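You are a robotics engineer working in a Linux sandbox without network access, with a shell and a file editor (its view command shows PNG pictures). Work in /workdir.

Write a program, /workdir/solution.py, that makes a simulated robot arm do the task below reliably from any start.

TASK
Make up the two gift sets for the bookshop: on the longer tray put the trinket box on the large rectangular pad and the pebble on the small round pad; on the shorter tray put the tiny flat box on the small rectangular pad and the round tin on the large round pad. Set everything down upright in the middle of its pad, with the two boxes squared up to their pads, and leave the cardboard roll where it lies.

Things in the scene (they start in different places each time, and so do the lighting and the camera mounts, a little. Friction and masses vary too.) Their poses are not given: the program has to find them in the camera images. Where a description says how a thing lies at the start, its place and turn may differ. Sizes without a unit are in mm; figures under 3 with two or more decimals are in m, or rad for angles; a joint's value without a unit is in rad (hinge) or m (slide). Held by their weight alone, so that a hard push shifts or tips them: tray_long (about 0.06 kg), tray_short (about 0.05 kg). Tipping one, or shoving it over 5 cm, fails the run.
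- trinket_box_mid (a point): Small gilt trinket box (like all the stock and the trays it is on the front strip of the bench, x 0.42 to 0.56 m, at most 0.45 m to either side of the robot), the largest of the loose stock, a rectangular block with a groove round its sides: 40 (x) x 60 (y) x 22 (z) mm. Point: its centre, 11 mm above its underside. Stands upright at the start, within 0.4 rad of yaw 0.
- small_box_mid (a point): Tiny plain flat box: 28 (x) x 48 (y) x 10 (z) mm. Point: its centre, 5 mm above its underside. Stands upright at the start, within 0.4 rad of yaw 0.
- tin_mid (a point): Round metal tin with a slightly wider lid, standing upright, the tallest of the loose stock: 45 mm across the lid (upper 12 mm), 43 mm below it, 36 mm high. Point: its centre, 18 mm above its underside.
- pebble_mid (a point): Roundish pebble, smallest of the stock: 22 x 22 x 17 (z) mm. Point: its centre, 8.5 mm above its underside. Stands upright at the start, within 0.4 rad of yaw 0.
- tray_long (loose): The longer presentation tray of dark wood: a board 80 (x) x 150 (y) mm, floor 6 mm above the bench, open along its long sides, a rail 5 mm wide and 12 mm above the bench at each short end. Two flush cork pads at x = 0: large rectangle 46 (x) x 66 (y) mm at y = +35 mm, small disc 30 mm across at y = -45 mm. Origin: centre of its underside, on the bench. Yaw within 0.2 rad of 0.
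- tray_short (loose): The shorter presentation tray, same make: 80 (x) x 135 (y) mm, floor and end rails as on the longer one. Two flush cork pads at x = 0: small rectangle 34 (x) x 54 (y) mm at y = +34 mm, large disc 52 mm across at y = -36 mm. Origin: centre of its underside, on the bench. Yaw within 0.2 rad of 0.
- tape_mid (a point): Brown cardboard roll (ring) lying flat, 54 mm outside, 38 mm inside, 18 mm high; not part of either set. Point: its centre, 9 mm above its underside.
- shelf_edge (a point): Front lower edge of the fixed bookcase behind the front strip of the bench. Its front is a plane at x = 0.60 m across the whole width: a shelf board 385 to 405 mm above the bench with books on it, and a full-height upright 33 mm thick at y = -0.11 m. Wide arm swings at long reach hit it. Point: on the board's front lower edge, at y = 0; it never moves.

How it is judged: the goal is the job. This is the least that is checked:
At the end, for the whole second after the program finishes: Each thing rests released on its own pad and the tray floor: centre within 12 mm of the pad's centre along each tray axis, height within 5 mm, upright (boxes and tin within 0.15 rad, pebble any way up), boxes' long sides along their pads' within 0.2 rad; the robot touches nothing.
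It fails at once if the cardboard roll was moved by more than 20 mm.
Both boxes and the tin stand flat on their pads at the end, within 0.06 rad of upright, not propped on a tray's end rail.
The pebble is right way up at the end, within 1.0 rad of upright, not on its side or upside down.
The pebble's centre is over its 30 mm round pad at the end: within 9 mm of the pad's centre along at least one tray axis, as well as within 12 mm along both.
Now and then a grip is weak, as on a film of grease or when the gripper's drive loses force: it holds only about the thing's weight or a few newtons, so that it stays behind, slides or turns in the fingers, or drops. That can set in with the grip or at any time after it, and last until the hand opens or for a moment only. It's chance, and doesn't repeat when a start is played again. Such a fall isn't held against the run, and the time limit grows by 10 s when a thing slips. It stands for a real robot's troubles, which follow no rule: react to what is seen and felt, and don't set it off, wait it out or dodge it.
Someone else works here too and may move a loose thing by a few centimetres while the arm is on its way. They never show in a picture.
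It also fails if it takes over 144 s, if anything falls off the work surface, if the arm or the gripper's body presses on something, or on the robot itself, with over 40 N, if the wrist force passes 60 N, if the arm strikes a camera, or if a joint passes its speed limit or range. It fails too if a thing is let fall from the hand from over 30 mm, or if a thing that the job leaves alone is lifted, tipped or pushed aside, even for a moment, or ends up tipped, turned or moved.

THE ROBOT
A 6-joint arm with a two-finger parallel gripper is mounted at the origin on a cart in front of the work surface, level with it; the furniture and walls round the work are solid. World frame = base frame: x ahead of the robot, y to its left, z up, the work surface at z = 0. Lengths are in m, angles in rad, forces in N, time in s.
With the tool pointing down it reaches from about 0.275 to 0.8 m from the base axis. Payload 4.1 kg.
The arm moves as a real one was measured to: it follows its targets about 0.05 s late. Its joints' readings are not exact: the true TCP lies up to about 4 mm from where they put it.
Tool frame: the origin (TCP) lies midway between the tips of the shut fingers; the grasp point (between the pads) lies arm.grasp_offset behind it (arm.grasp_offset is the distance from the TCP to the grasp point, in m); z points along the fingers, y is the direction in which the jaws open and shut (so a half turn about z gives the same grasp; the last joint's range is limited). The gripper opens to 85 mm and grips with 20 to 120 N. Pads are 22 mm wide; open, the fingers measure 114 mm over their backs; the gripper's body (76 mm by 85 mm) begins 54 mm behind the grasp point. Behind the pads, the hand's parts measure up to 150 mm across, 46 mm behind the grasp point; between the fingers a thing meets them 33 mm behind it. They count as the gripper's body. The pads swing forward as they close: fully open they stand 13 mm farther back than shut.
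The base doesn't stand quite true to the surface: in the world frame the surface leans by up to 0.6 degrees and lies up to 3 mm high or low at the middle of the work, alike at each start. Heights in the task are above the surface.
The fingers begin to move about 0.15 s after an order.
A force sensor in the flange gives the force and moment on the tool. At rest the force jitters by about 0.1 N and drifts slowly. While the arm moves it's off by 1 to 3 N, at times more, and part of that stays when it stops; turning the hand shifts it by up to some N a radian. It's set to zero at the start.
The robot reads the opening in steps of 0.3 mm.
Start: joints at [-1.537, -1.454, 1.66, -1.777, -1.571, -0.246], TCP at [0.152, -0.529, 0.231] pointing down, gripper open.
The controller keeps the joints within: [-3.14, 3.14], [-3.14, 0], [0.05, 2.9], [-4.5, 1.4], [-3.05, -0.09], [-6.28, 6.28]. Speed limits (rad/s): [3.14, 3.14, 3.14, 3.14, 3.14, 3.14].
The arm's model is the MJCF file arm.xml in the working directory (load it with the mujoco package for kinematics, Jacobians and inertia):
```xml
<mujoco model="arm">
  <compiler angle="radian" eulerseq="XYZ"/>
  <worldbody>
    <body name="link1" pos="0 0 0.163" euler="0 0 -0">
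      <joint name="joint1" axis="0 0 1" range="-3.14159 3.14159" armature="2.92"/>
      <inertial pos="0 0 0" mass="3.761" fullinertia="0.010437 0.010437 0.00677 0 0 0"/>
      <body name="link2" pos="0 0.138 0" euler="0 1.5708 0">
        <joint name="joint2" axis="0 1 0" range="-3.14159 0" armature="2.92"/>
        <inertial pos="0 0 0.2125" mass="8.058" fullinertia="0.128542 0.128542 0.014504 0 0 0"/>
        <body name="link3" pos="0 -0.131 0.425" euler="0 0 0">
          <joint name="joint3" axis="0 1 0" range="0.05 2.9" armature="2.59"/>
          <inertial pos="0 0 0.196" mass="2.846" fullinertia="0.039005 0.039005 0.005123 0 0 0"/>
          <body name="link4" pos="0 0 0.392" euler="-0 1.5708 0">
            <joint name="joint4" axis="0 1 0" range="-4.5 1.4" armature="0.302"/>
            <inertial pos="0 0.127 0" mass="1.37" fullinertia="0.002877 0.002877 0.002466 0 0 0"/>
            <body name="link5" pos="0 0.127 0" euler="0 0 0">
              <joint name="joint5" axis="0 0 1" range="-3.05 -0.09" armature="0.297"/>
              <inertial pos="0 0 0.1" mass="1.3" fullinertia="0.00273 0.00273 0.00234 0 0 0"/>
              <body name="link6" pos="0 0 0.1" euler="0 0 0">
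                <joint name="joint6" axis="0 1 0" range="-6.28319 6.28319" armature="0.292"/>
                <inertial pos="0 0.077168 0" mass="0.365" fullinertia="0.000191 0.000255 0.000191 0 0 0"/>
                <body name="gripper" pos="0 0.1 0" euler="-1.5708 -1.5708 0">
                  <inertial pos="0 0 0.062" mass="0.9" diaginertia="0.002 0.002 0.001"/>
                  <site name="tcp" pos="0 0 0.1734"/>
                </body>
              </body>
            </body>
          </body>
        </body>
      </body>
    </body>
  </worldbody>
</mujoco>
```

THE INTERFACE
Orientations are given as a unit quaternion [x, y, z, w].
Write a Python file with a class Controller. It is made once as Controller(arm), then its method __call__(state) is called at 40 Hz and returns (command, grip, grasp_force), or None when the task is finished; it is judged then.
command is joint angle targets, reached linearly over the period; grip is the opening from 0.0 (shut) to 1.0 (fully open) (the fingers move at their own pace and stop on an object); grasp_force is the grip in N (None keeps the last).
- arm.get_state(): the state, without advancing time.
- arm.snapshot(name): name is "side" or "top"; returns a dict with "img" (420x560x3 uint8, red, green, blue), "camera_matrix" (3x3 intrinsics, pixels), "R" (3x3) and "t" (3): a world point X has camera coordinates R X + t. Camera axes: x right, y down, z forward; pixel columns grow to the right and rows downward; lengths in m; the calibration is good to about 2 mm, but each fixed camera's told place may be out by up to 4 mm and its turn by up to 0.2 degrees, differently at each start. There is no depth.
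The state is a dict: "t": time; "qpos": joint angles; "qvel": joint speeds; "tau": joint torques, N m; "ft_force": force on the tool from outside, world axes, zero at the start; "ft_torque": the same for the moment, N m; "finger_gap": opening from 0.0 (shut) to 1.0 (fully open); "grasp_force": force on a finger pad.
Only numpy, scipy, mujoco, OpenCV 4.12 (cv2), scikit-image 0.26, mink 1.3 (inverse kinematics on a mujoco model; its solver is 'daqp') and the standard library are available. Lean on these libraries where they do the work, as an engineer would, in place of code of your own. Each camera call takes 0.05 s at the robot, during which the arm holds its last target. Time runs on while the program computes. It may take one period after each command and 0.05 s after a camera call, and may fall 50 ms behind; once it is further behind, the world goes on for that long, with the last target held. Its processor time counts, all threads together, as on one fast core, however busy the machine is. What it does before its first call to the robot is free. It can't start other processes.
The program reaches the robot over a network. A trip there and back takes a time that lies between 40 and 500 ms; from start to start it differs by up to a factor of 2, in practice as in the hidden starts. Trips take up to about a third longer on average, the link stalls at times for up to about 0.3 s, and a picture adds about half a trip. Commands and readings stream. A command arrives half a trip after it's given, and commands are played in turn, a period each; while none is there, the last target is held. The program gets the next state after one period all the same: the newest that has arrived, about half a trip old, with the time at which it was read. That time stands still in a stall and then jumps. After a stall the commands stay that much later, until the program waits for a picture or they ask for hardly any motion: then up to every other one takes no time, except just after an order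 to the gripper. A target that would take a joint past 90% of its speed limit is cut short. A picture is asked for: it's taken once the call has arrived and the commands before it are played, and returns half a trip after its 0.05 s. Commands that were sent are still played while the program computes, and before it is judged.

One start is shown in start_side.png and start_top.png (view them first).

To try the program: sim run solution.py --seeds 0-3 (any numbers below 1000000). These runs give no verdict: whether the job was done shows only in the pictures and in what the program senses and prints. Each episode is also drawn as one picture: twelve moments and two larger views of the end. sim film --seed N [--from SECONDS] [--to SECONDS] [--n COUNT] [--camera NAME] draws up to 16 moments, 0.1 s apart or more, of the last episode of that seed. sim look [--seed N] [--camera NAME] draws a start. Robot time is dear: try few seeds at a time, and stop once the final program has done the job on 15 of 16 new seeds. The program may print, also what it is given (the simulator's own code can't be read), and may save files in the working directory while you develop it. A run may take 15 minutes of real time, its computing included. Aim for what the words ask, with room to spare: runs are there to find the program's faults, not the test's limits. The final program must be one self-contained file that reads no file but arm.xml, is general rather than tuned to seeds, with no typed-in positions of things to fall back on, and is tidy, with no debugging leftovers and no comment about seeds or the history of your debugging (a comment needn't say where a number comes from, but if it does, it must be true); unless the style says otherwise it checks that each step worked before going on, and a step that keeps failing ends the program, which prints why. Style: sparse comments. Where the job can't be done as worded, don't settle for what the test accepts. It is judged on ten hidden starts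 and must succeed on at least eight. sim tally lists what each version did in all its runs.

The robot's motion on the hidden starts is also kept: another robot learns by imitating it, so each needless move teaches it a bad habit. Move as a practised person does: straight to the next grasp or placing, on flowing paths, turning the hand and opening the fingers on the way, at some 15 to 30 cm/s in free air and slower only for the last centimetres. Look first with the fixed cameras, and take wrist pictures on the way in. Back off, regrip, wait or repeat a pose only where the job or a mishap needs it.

```bash
cd /workdir; ls -la; cat arm.xml | head -5; sim --help; nproc
```

View /workdir/start_side.png

View /workdir/start_top.png

```text
total 708
drwxr-xr-x  3 agent agent   4096 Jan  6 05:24 .
drwxr-xr-x 23 root  root    4096 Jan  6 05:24 ..
-rw-r--r--  1 agent agent   1908 Jan  1  1970 arm.xml
drwxr-xr-x  2 agent agent   4096 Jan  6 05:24 pics
-rw-r--r--  1 agent agent 420606 Jan  1  1970 start_side.png
-rw-r--r--  1 agent agent 282682 Jan  1  1970 start_top.png
<mujoco model="arm">
  <compiler angle="radian" eulerseq="XYZ"/>
  <worldbody>
    <body name="link1" pos="0 0 0.163" euler="0 0 -0">
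      <joint name="joint1" axis="0 0 1" range="-3.14159 3.14159" armature="2.92"/>
usage: sim [-h] {run,look,film,tally} ...

positional arguments:
  {run,look,film,tally}

options:
  -h, --help            show this help message and exit
4
```

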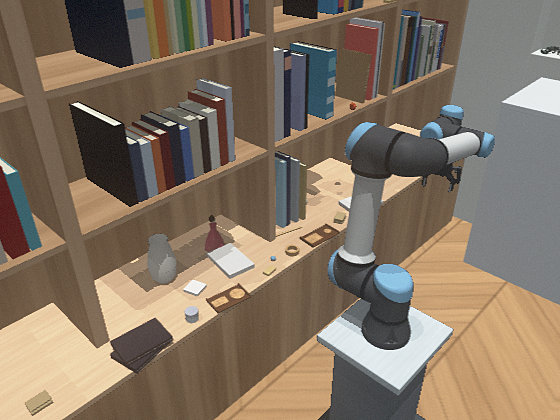

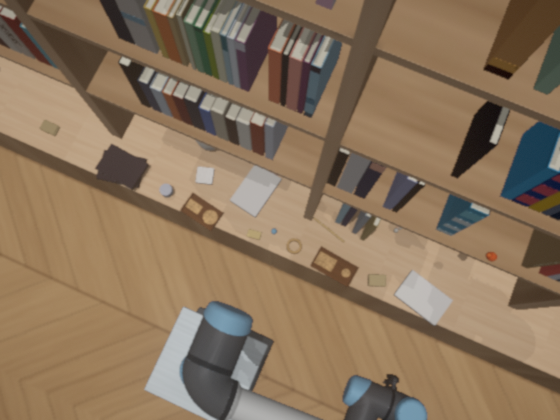

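```bash
cd /workdir; for c in run look film tally; do sim $c --help; done; ls pics; python -c "import mujoco,sys;print(mujoco.__version__,sys.version)"; pip list 2>/dev/null
```

```text
usage: sim run [-h] [--seeds SEEDS] [--film] program

positional arguments:
  program

options:
  -h, --help     show this help message and exit
  --seeds SEEDS
  --film
usage: sim look [-h] [--seed SEED] [--camera CAMERA]

options:
  -h, --help       show this help message and exit
  --seed SEED
  --camera CAMERA
usage: sim film [-h] [--seed SEED] [--from START] [--to STOP] [--n N]
                [--camera CAMERA]

options:
  -h, --help       show this help message and exit
  --seed SEED
  --from START
  --to STOP
  --n N
  --camera CAMERA
usage: sim tally [-h] [program]

positional arguments:
  program

options:
  -h, --help  show this help message and exit
3.10.0 3.13.15 (main, Aug  5 2026, 12:25:43) [GCC 15.3.0]
```

```bash
cd /workdir; mkdir -p data; cat > grab.py <<'E'
import numpy as np, pickle, time, glob
class Controller:
    def __init__(s, arm):
        s.arm=arm
        print([a for a in dir(arm) if not a.startswith('_')], arm.grasp_offset)
        print(arm.get_state())
        o={}
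        for k in range(2):
          for n in ('top','side'):
            o[n+str(k)]=arm.snapshot(n); print(arm.get_state()['t'])
        i=len(glob.glob('/workdir/data/g*.pkl'))
        pickle.dump(o,open(f'/workdir/data/g{time.time():.4f}.pkl','wb'))
        for n in ('top0','side0'): print({k:v for k,v in o[n].items() if k!='img'})
    def __call__(s, st): return None
E
time sim run grab.py --seeds 0-1; ls data pics
```

```bash
cd /workdir; time sim look --seed 2 --camera top; sim look --seed 2 --camera foo;  sim look --seed 2; ls pics
```

```text
seed 0: ran (2.03 s)
  peaks (forces smoothed over 0.04 s; joint_speed as a share of its limit): {'wrist_N': 0.01, 'joint_speed': 0.0}
  printed:
    ['MotionError', 'get_state', 'grasp_offset', 'snapshot'] 0.0187
    {'t': 0.0, 'qpos': array([-1.537104, -1.4535  ,  1.659996, -1.777296, -1.5708  , -0.246108]), 'qvel': array([ 1.85554714e-03, -1.24383041e-03, -3.72763206e-03, -1.15740723e-03,
           -3.37601902e-03, -1.53577549e-05]), 'tau': array([ 1.51351191e-01, -2.78955705e+01, -2.26482426e+01, -2.55553046e+00,
            1.28753595e-03,  1.89641912e-02]), 'ft_force': array([0., 0., 0.]), 'ft_torque': array([-5.19305724e-05, -7.30679744e-04,  4.41995776e-04]), 'grasp_force': 0.0, 'finger_gap': 1.001463700234192}
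    0.1417
    0.325
    0.5083
    0.6917
    {'camera_matrix': array([[546.84249959,   0.        , 269.84402672],
           [  0.        , 546.84249959, 213.34300847],
           [  0.        ,   0.        ,   1.        ]]), 'R': array([[ 4.49173812e-01, -8.93444357e-01,  2.61019882e-04],
           [-8.72447526e-01, -4.38680709e-01, -2.15393940e-01],
           [ 1.92557004e-01,  9.65215909e-02, -9.76527205e-01]]), 't': array([-0.22974563,  0.53427938,  1.80703479])}
    {'camera_matrix': array([[497.22511699,   0.        , 266.19346037],
           [  0.        , 497.22511699, 209.50510201],
           [  0.        ,   0.        ,   1.        ]]), 'R': array([[-0.70847101, -0.7056427 , -0.01171317],
           [-0.36351812,  0.37910053, -0.85096261],
           [ 0.60491603, -0.59862439, -0.52509565]]), 't': array([0.36752594, 0.39221169, 1.55964552])}
seed 1: ran (2.13 s)
  peaks (forces smoothed over 0.04 s; joint_speed as a share of its limit): {'wrist_N': 0.01, 'joint_speed': 0.0}
  printed:
    ['MotionError', 'get_state', 'grasp_offset', 'snapshot'] 0.0187
    {'t': 0.0, 'qpos': array([-1.537104, -1.4535  ,  1.659996, -1.777296, -1.5708  , -0.246096]), 'qvel': array([-0.00075149,  0.00059395, -0.0031716 ,  0.00025473,  0.00387856,
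            0.00327413]), 'tau': array([  0.16163923, -27.95778221, -22.6247617 ,  -2.54848491,
             0.05371309,   0.04416707]), 'ft_force': array([0., 0., 0.]), 'ft_torque': array([0.00846899, 0.00564567, 0.00319121]), 'grasp_force': 0.0, 'finger_gap': 1.001463700234192}
    0.1583
    0.3667
    0.575
    0.775
    {'camera_matrix': array([[546.84249959,   0.        , 269.84402672],
           [  0.        , 546.84249959, 213.34300847],
           [  0.        ,   0.        ,   1.        ]]), 'R': array([[ 0.4390235 , -0.89844759, -0.00709151],
           [-0.8815716 , -0.42922644, -0.1964591 ],
           [ 0.17346434,  0.09250183, -0.98048638]]), 't': array([-0.22569372,  0.49857175,  1.81595208])}
    {'camera_matrix': array([[497.22511699,   0.        , 266.19346037],
           [  0.        , 497.22511699, 209.50510201],
           [  0.        ,   0.        ,   1.        ]]), 'R': array([[-0.71643231, -0.69764504, -0.0040183 ],
           [-0.3737941 ,  0.38871071, -0.84212941],
           [ 0.58906937, -0.6018267 , -0.53926051]]), 't': array([0.36231597, 0.3902355 , 1.57592761])}
2 run
data:
g1799213297.6743.pkl
g1799213297.7104.pkl

pics:

real	0m6.275s
user	0m0.019s
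sys	0m0.010s
```

```text
picture: /workdir/pics/look_1.png
picture: /workdir/pics/look_3.png
look_1.png
look_3.png

real	0m2.347s
user	0m0.032s
sys	0m0.000s
refused: cameras: side, top
```

```bash
cd /workdir; mkdir -p old; mv data/* old/; cat > grab.py <<'E'
import numpy as np, pickle, time
class Controller:
    def __init__(s, arm):
        o={}
        for k in range(2):
          for n in ('top','side'):
            o[n+str(k)]=arm.snapshot(n)
        pickle.dump(o,open(f'/workdir/data/tmp.pkl','wb'))
    def __call__(s, st): return None
E
for s in $(seq 0 23); do sim run grab.py --seeds $s | head -1; mv data/tmp.pkl data/s$s.pkl; done
cat > rect.py <<'E'
import numpy as np, pickle, cv2, sys
def rect(s, z=0.0, res=0.001, x=(0.36,0.64), y=(-0.55,0.55)):
    X,Y=np.meshgrid(np.arange(x[1],x[0],-res),np.arange(y[1],y[0],-res),indexing='ij')
    P=np.stack([X,Y,np.full_like(X,z)],-1)@s['R'].T+s['t']
    P=P@s['camera_matrix'].T
    return cv2.remap(s['img'],(P[...,0]/P[...,2]).astype('f'),(P[...,1]/P[...,2]).astype('f'),cv2.INTER_CUBIC)
if __name__=='__main__':
  for j in range(6):
    rows=[]
    for i in range(4*j,4*j+4):
        o=pickle.load(open(f'data/s{i}.pkl','rb'))
        rows.append(np.hstack([rect(o[n],res=0.0011) for n in ('top0','side0')]))
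        if j==0: print([(-o[n]['R'].T@o[n]['t']).round(3) for n in ('top0','side0')], [np.std(o[n+'0']['img'].astype(float)-o[n+'1']['img']) for n in ('top','side')])
    cv2.imwrite(f'pics/r{j}.png',np.vstack(rows)[...,::-1])
E
python rect.py
```

View /workdir/pics/r0.png

```text
seed 0: ran (2.03 s)
seed 1: ran (2.13 s)
seed 2: ran (2.33 s)
seed 3: ran (2.4 s)
seed 4: ran (2.53 s)
seed 5: ran (2.34 s)
seed 6: ran (2.47 s)
seed 7: ran (2.52 s)
seed 8: ran (2.3 s)
seed 9: ran (2.23 s)
seed 10: ran (2.4 s)
seed 11: ran (2.37 s)
seed 12: ran (2.26 s)
seed 13: ran (2.4 s)
seed 14: ran (2.16 s)
seed 15: ran (2.23 s)
seed 16: ran (2.23 s)
seed 17: ran (2.48 s)
seed 18: ran (2.28 s)
seed 19: ran (2.13 s)
seed 20: ran (2.21 s)
seed 21: ran (2.19 s)
seed 22: ran (2.08 s)
seed 23: ran (2.23 s)
[array([ 0.221, -0.145,  1.88 ]), array([-0.54 ,  1.044,  1.157])] [np.float64(0.8576516874077711), np.float64(4.039356076117573)]
[array([ 0.224, -0.157,  1.877]), array([-0.523,  1.05 ,  1.18 ])] [np.float64(0.8852441842090899), np.float64(3.94986724414405)]
[array([ 0.208, -0.163,  1.904]), array([-0.518,  1.043,  1.175])] [np.float64(0.8900153073151016), np.float64(3.8549509072044694)]
[array([ 0.224, -0.164,  1.899]), array([-0.541,  1.04 ,  1.171])] [np.float64(0.8796923699809773), np.float64(4.140220314386676)]
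```

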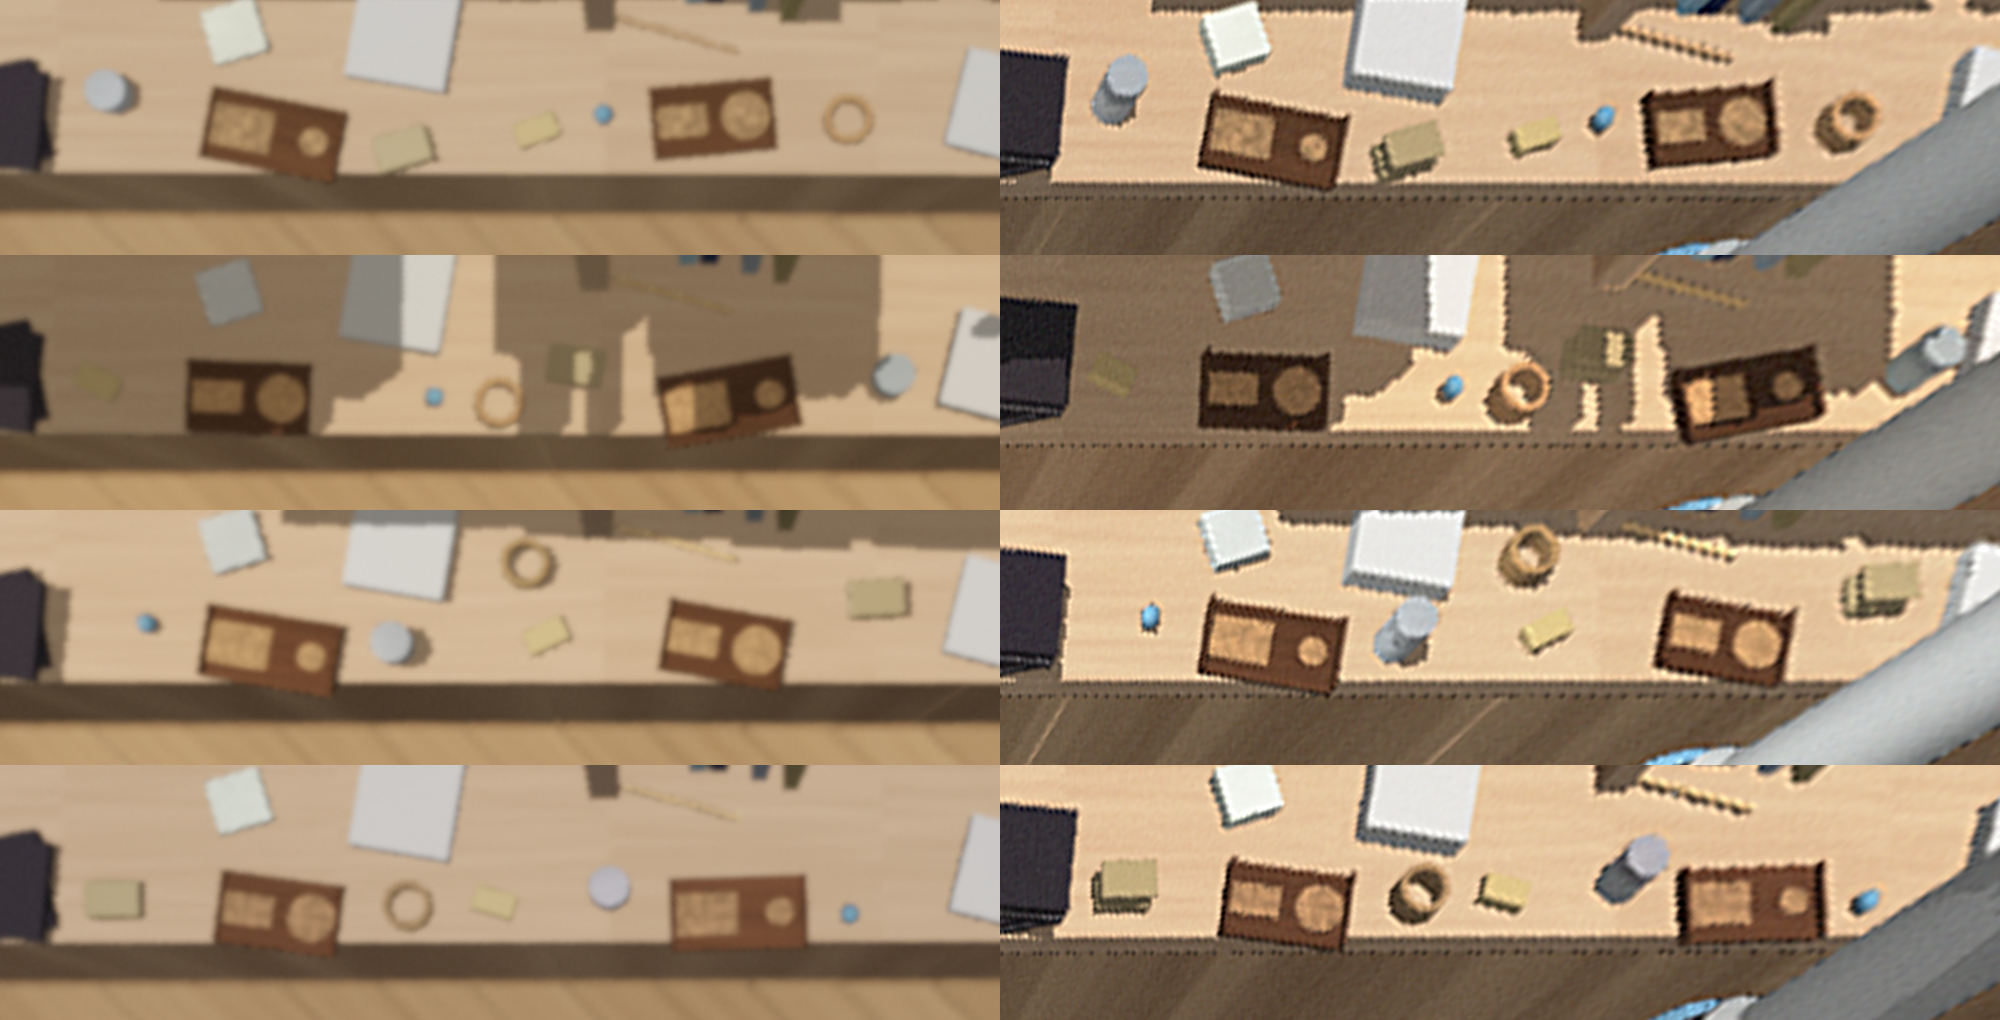

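```bash
cd /workdir; cat > m.py <<'E'
from rect import *
for j in range(2):
    ims=[rect(pickle.load(open(f'data/s{i}.pkl','rb'))['top0'],res=0.0011,x=(0.39,0.63)) for i in range(4+10*j,14+10*j)]
    cv2.imwrite(f'pics/t{j}.png',np.vstack([np.hstack(ims[2*k:2*k+2]) for k in range(5)])[...,::-1])
E
python m.py
```

View /workdir/pics/t0.png

View /workdir/pics/t1.png

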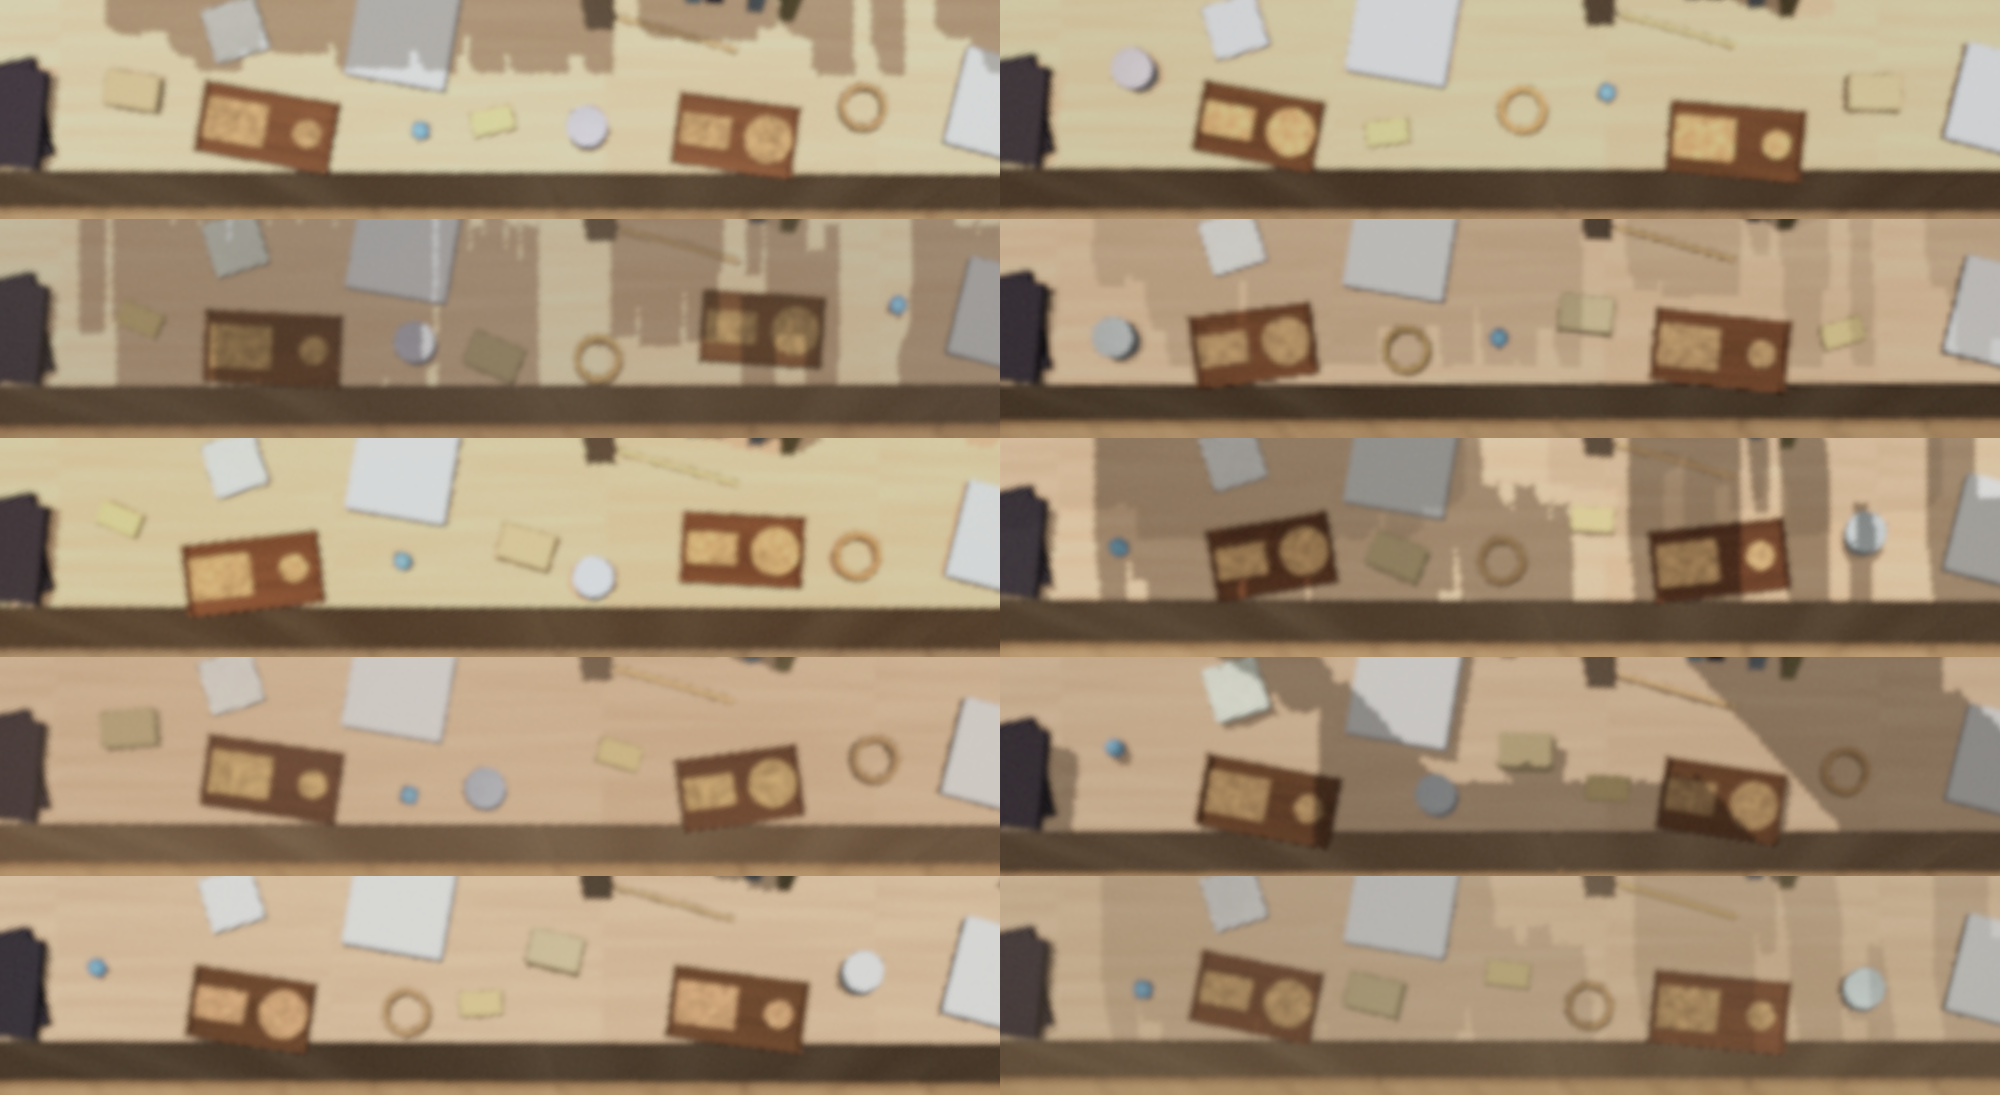

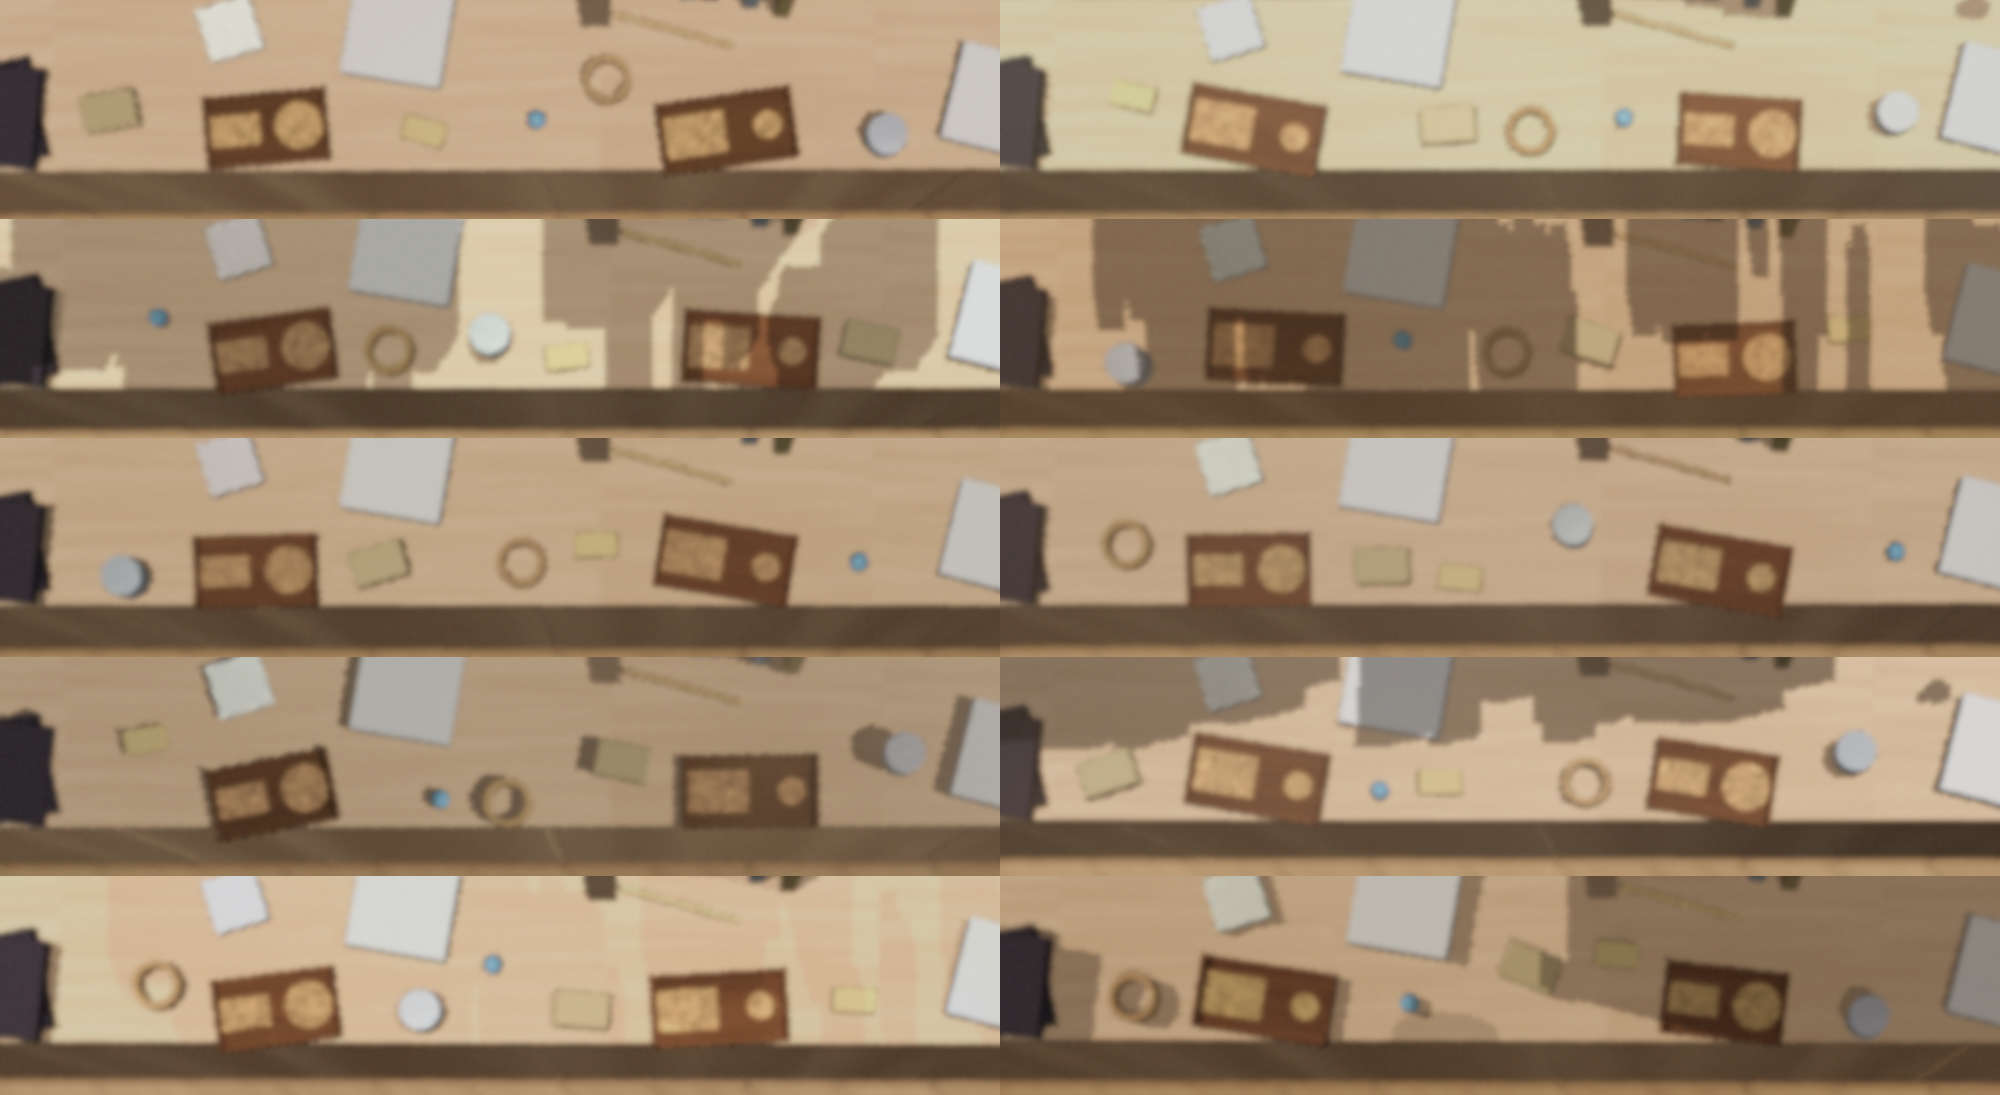

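```bash
cd /workdir; cat > m.py <<'E'
from rect import *
rows=[]
for i in [0,1,5,6,8,9,15,17,20,22,23,4]:
    o=pickle.load(open(f'data/s{i}.pkl','rb'))
    r=[]
    for n in ['top0']:
        im=rect(o[n],res=0.0015,x=(0.42,0.6),y=(-0.5,0.5)).astype(float)+1
        u=np.log(im[...,1]/im[...,2]); v=np.log(im[...,0]/im[...,1])
        r+=[im[...,::-1].clip(0,255).astype('u1'),cv2.applyColorMap(((u-0.05)/0.45*255).clip(0,255).astype('u1'),cv2.COLORMAP_TURBO),cv2.applyColorMap(((v+0.05)/0.4*255).clip(0,255).astype('u1'),cv2.COLORMAP_TURBO)]
    rows.append(np.hstack(r))
cv2.imwrite('pics/t0.png',np.vstack(rows))
rows=[]
for i in [0,1,5,6,8,9,15,17,20,22,23,4]:
    o=pickle.load(open(f'data/s{i}.pkl','rb'))
    r=[]
    for n in ['side0']:
        o[n]['img']=cv2.GaussianBlur(o[n]['img'].astype('f'),(0,0),0.7)
        im=rect(o[n],res=0.0015,x=(0.42,0.6),y=(-0.5,0.5)).astype(float).clip(0,255)+1
        u=np.log(im[...,1]/im[...,2]); v=np.log(im[...,0]/im[...,1])
        r+=[im[...,::-1].clip(0,255).astype('u1'),cv2.applyColorMap(((u-0.05)/0.45*255).clip(0,255).astype('u1'),cv2.COLORMAP_TURBO),cv2.applyColorMap(((v+0.05)/0.4*255).clip(0,255).astype('u1'),cv2.COLORMAP_TURBO)]
    rows.append(np.hstack(r))
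cv2.imwrite('pics/t1.png',np.vstack(rows))
E
python m.py
```

View /workdir/pics/t0.png

View /workdir/pics/t1.png

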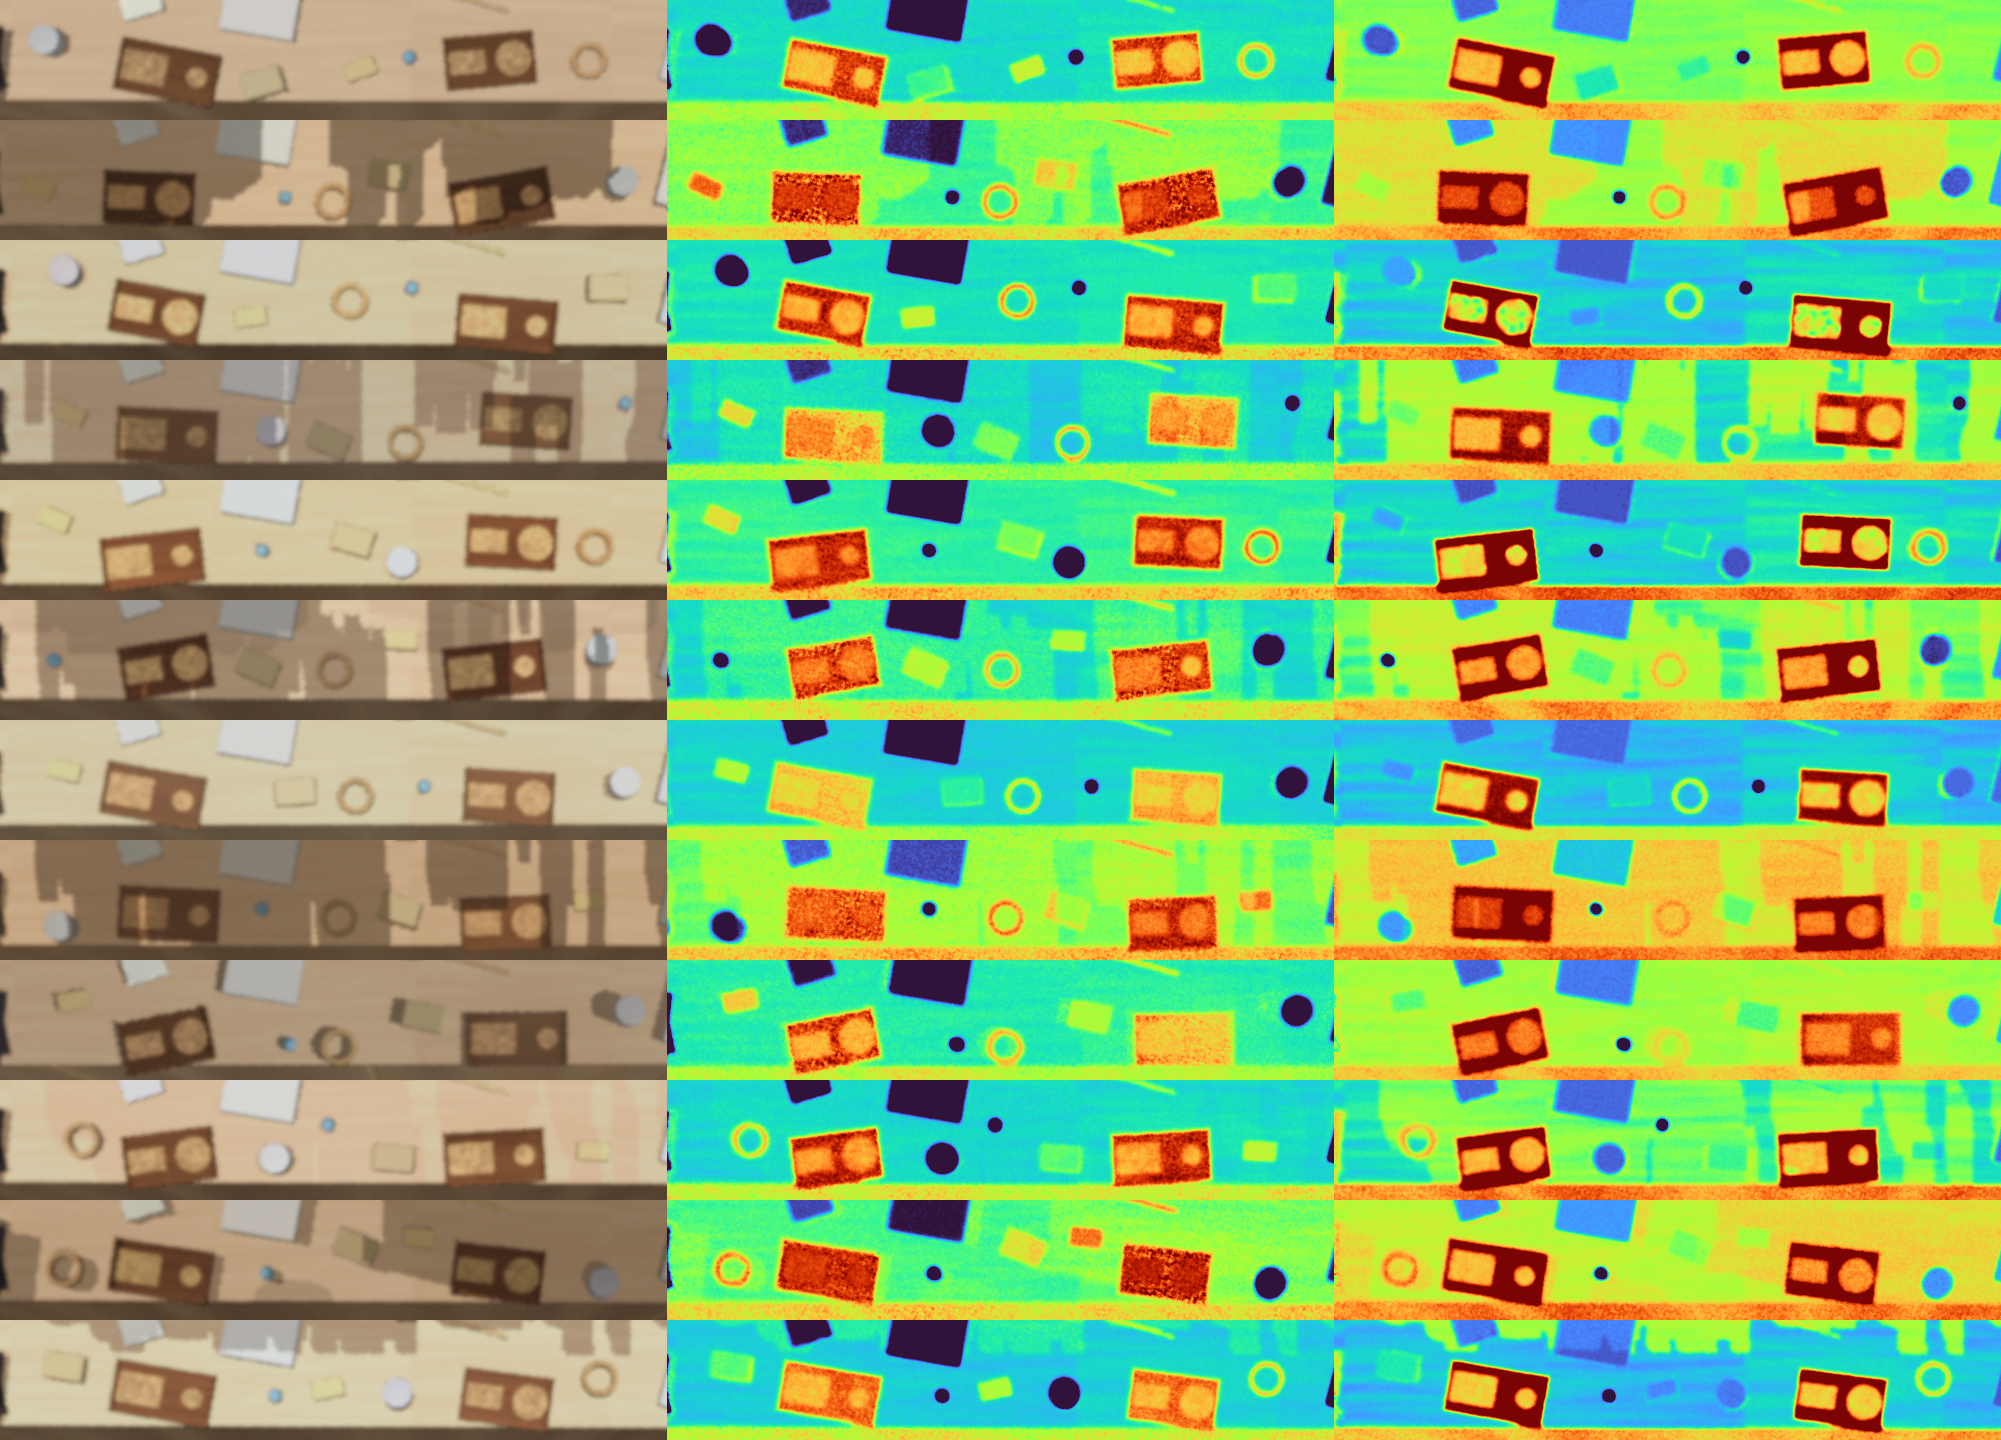

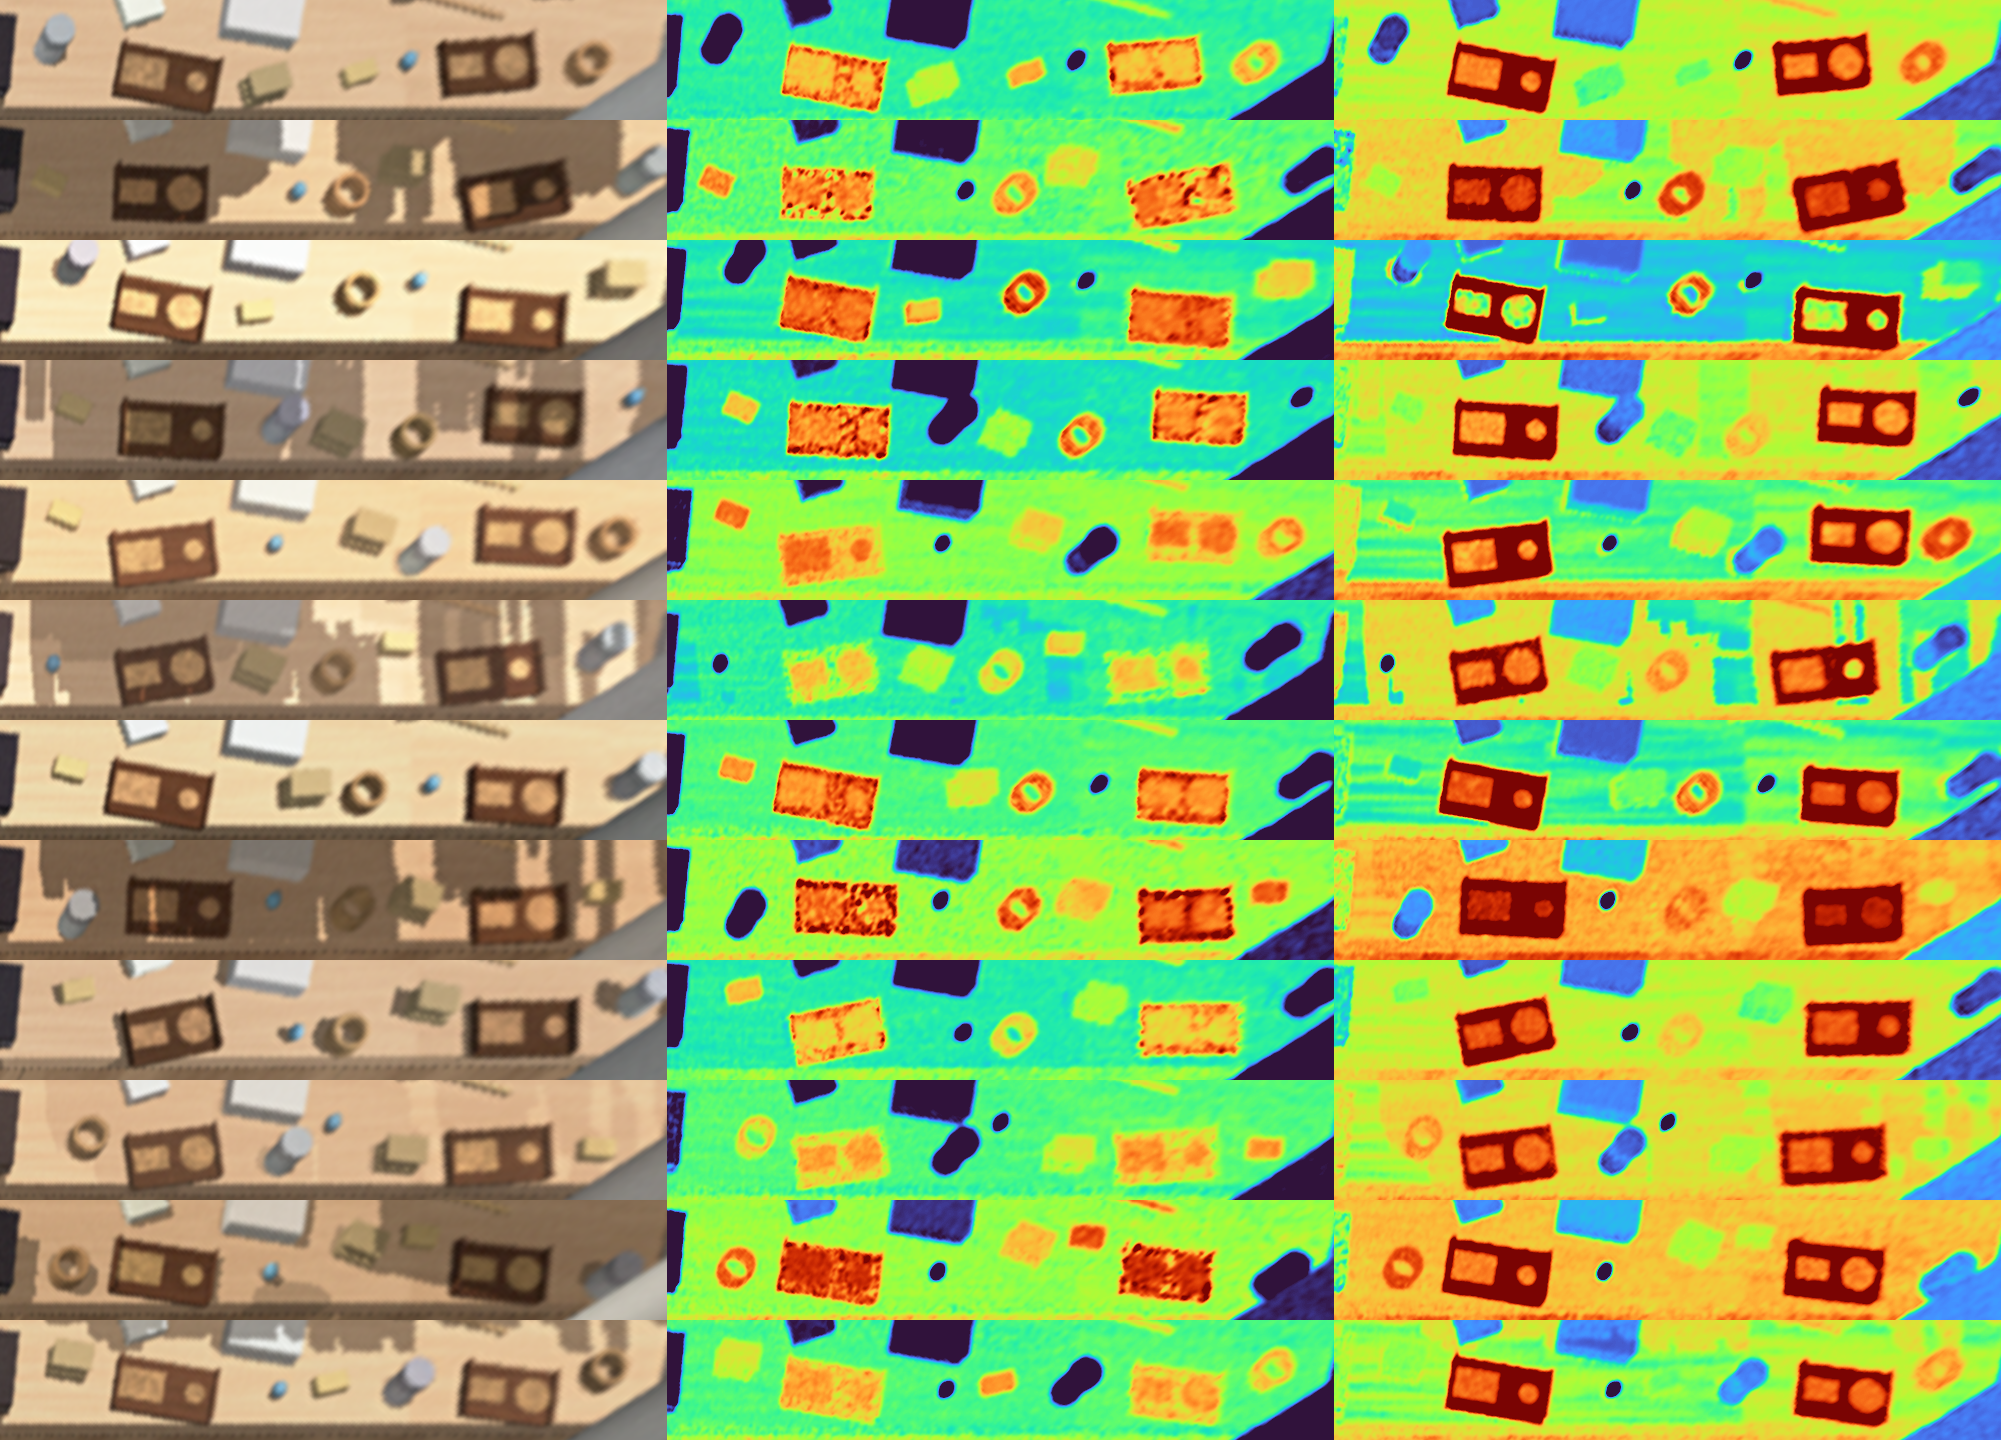

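```bash
cd /workdir; cat > p_kin.py <<'E'
import cv2
import mink
import mujoco
import numpy as np
from scipy.ndimage import gaussian_filter1d
from scipy.optimize import least_squares

DT = 0.025

def rot(yaw):
    c, s = np.cos(yaw), np.sin(yaw)
    return np.array([[c, -s], [s, c]])

class Kinematics:
    # Capsules that enclose the arm: body, two ends, radius.
    LINKS = [
        ("link1", (0, 0, -0.16), (0, 0, 0.02), 0.075),
        ("link2", (0, -0.1, 0), (0, 0.02, 0), 0.068),
        ("link2", (0, 0, 0), (0, 0, 0.425), 0.056),
        ("link3", (0, 0.01, 0), (0, 0.15, 0), 0.068),
        ("link3", (0, 0, 0), (0, 0, 0.392), 0.046),
        ("link4", (0, -0.025, 0), (0, 0.12, 0), 0.047),
        ("link5", (0, 0, -0.025), (0, 0, 0.1), 0.047),
        ("link6", (0, -0.025, 0), (0, 0.1, 0), 0.047),
        ("gripper", (0, 0, 0), (0, 0, 0.07), 0.046),
    ]

    def __init__(self):
        self.model = mujoco.MjModel.from_xml_path("arm.xml")
        self.config = mink.Configuration(self.model)
        self.task = mink.FrameTask("tcp", "site", position_cost=1.0, orientation_cost=1.0)

    def pose(self, q):
        """TCP position and the heading of the jaw axis."""
        self.config.update(q)
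        site = self.config.data.site("tcp")
        return np.r_[site.xpos, np.arctan2(site.xmat[4], site.xmat[1])]

    def solve(self, pose, seed):
        c, s = np.cos(pose[3]), np.sin(pose[3])
        down = mink.SO3.from_matrix(np.array([[-s, c, 0], [c, s, 0], [0, 0, -1.0]]))
        self.task.set_target(mink.SE3.from_rotation_and_translation(down, pose[:3]))
        self.config.update(seed)
        for _ in range(30):
            step = mink.solve_ik(self.config, [self.task], 1.0, "daqp", damping=1e-8, limits=[])
            size = np.abs(step).max()
            self.config.integrate_inplace(step, min(1.0, 0.4 / max(size, 1e-9)))
            if size < 2e-3:
                break
        return self.config.q

    def capsules(self, q, opening):
        self.config.update(q)
        half = opening / 2
        hand = []
        for s in (-1, 1):
            knuckle = (0, s * (0.05 + 0.2 * half), 0.105)
            hand += [("gripper", (0, s * 0.02, 0.07), knuckle, 0.02),
                     ("gripper", (0, s * 0.012, 0.08), (0, s * (half + 0.008), 0.125), 0.022),
                     ("gripper", knuckle, (0, s * (half + 0.008), 0.13), 0.016),
                     ("gripper", (0, s * (half + 0.005), 0.13), (0, s * (half + 0.005), 0.163), 0.013)]
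        out = []
        for name, a, b, radius in self.LINKS + hand:
            body = self.config.data.body(name)
            out.append((body.xpos + np.array([a, b]) @ body.xmat.reshape(3, 3).T, radius))
        return out
E
cat > t.py <<'E'
from p_kin import *
import pickle,time
k=Kinematics(); q0=np.array([-1.537, -1.454, 1.66, -1.777, -1.571, -0.246]); print(k.pose(q0))
o=pickle.load(open('data/s0.pkl','rb'))
def seen(c,P,caps):
    for (a,b),r in caps:
        S=a+np.linspace(0,1,25)[:,None]*(b-a); d=(c-P)/np.linalg.norm(c-P)
        if np.linalg.norm(np.cross(S-P,d),axis=1).min()<r: return 0
    return 1
for n in ('side0','top0'):
  c=-o[n]['R'].T@o[n]['t']
  for off in [(0,0),(0,.05),(0,.09),(0,-.05),(0,-.09),(-.06,0),(-.1,0)]:
    r=[]
    for y in np.arange(-.45,.46,.075):
        q=k.solve(np.array([.49+off[0],y+off[1],.06,0]),q0); caps=k.capsules(q,.06)
        r.append(sum(seen(c,np.array([.49+dx,y+dy,.015]),caps) for dx in (-.02,0,.02) for dy in (-.03,0,.03)))
    print(n,off,r)
print(q); t=time.time(); k.solve(np.array([.392,.452,.06,0]),q); print(time.time()-t)
E
python t.py
```

```text
[ 0.15188711 -0.52846218  0.23154047 -2.86179269]
side0 (0, 0) [0, 1, 6, 9, 9, 9, 9, 9, 9, 7, 7, 7, 7]
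side0 (0, 0.05) [0, 0, 4, 6, 6, 6, 6, 8, 8, 8, 8, 6, 7]
side0 (0, 0.09) [0, 0, 3, 6, 7, 8, 8, 8, 8, 8, 9, 9, 9]
side0 (0, -0.05) [0, 1, 6, 9, 9, 9, 9, 9, 9, 9, 9, 9, 9]
side0 (0, -0.09) [0, 1, 6, 9, 9, 9, 9, 9, 9, 9, 9, 9, 9]
side0 (-0.06, 0) [0, 1, 6, 9, 9, 9, 9, 9, 8, 8, 8, 8, 7]
side0 (-0.1, 0) [0, 1, 8, 9, 9, 9, 9, 9, 8, 8, 8, 7, 6]
top0 (0, 0) [0, 0, 0, 0, 1, 1, 1, 1, 2, 1, 0, 0, 0]
top0 (0, 0.05) [3, 3, 4, 5, 6, 7, 6, 4, 2, 1, 0, 0, 0]
top0 (0, 0.09) [7, 8, 9, 9, 9, 9, 8, 4, 0, 0, 0, 0, 0]
top0 (0, -0.05) [0, 0, 0, 0, 0, 0, 0, 0, 0, 0, 0, 0, 0]
top0 (0, -0.09) [4, 4, 4, 3, 4, 4, 3, 3, 3, 3, 0, 0, 0]
top0 (-0.06, 0) [2, 2, 1, 1, 0, 0, 2, 3, 3, 4, 5, 4, 3]
top0 (-0.1, 0) [8, 7, 7, 7, 6, 7, 7, 7, 7, 8, 8, 8, 8]
[ 0.62973408 -1.18867874  1.79675555 -2.17887752 -1.57079416 -0.94105857]
0.00026106834411621094
```

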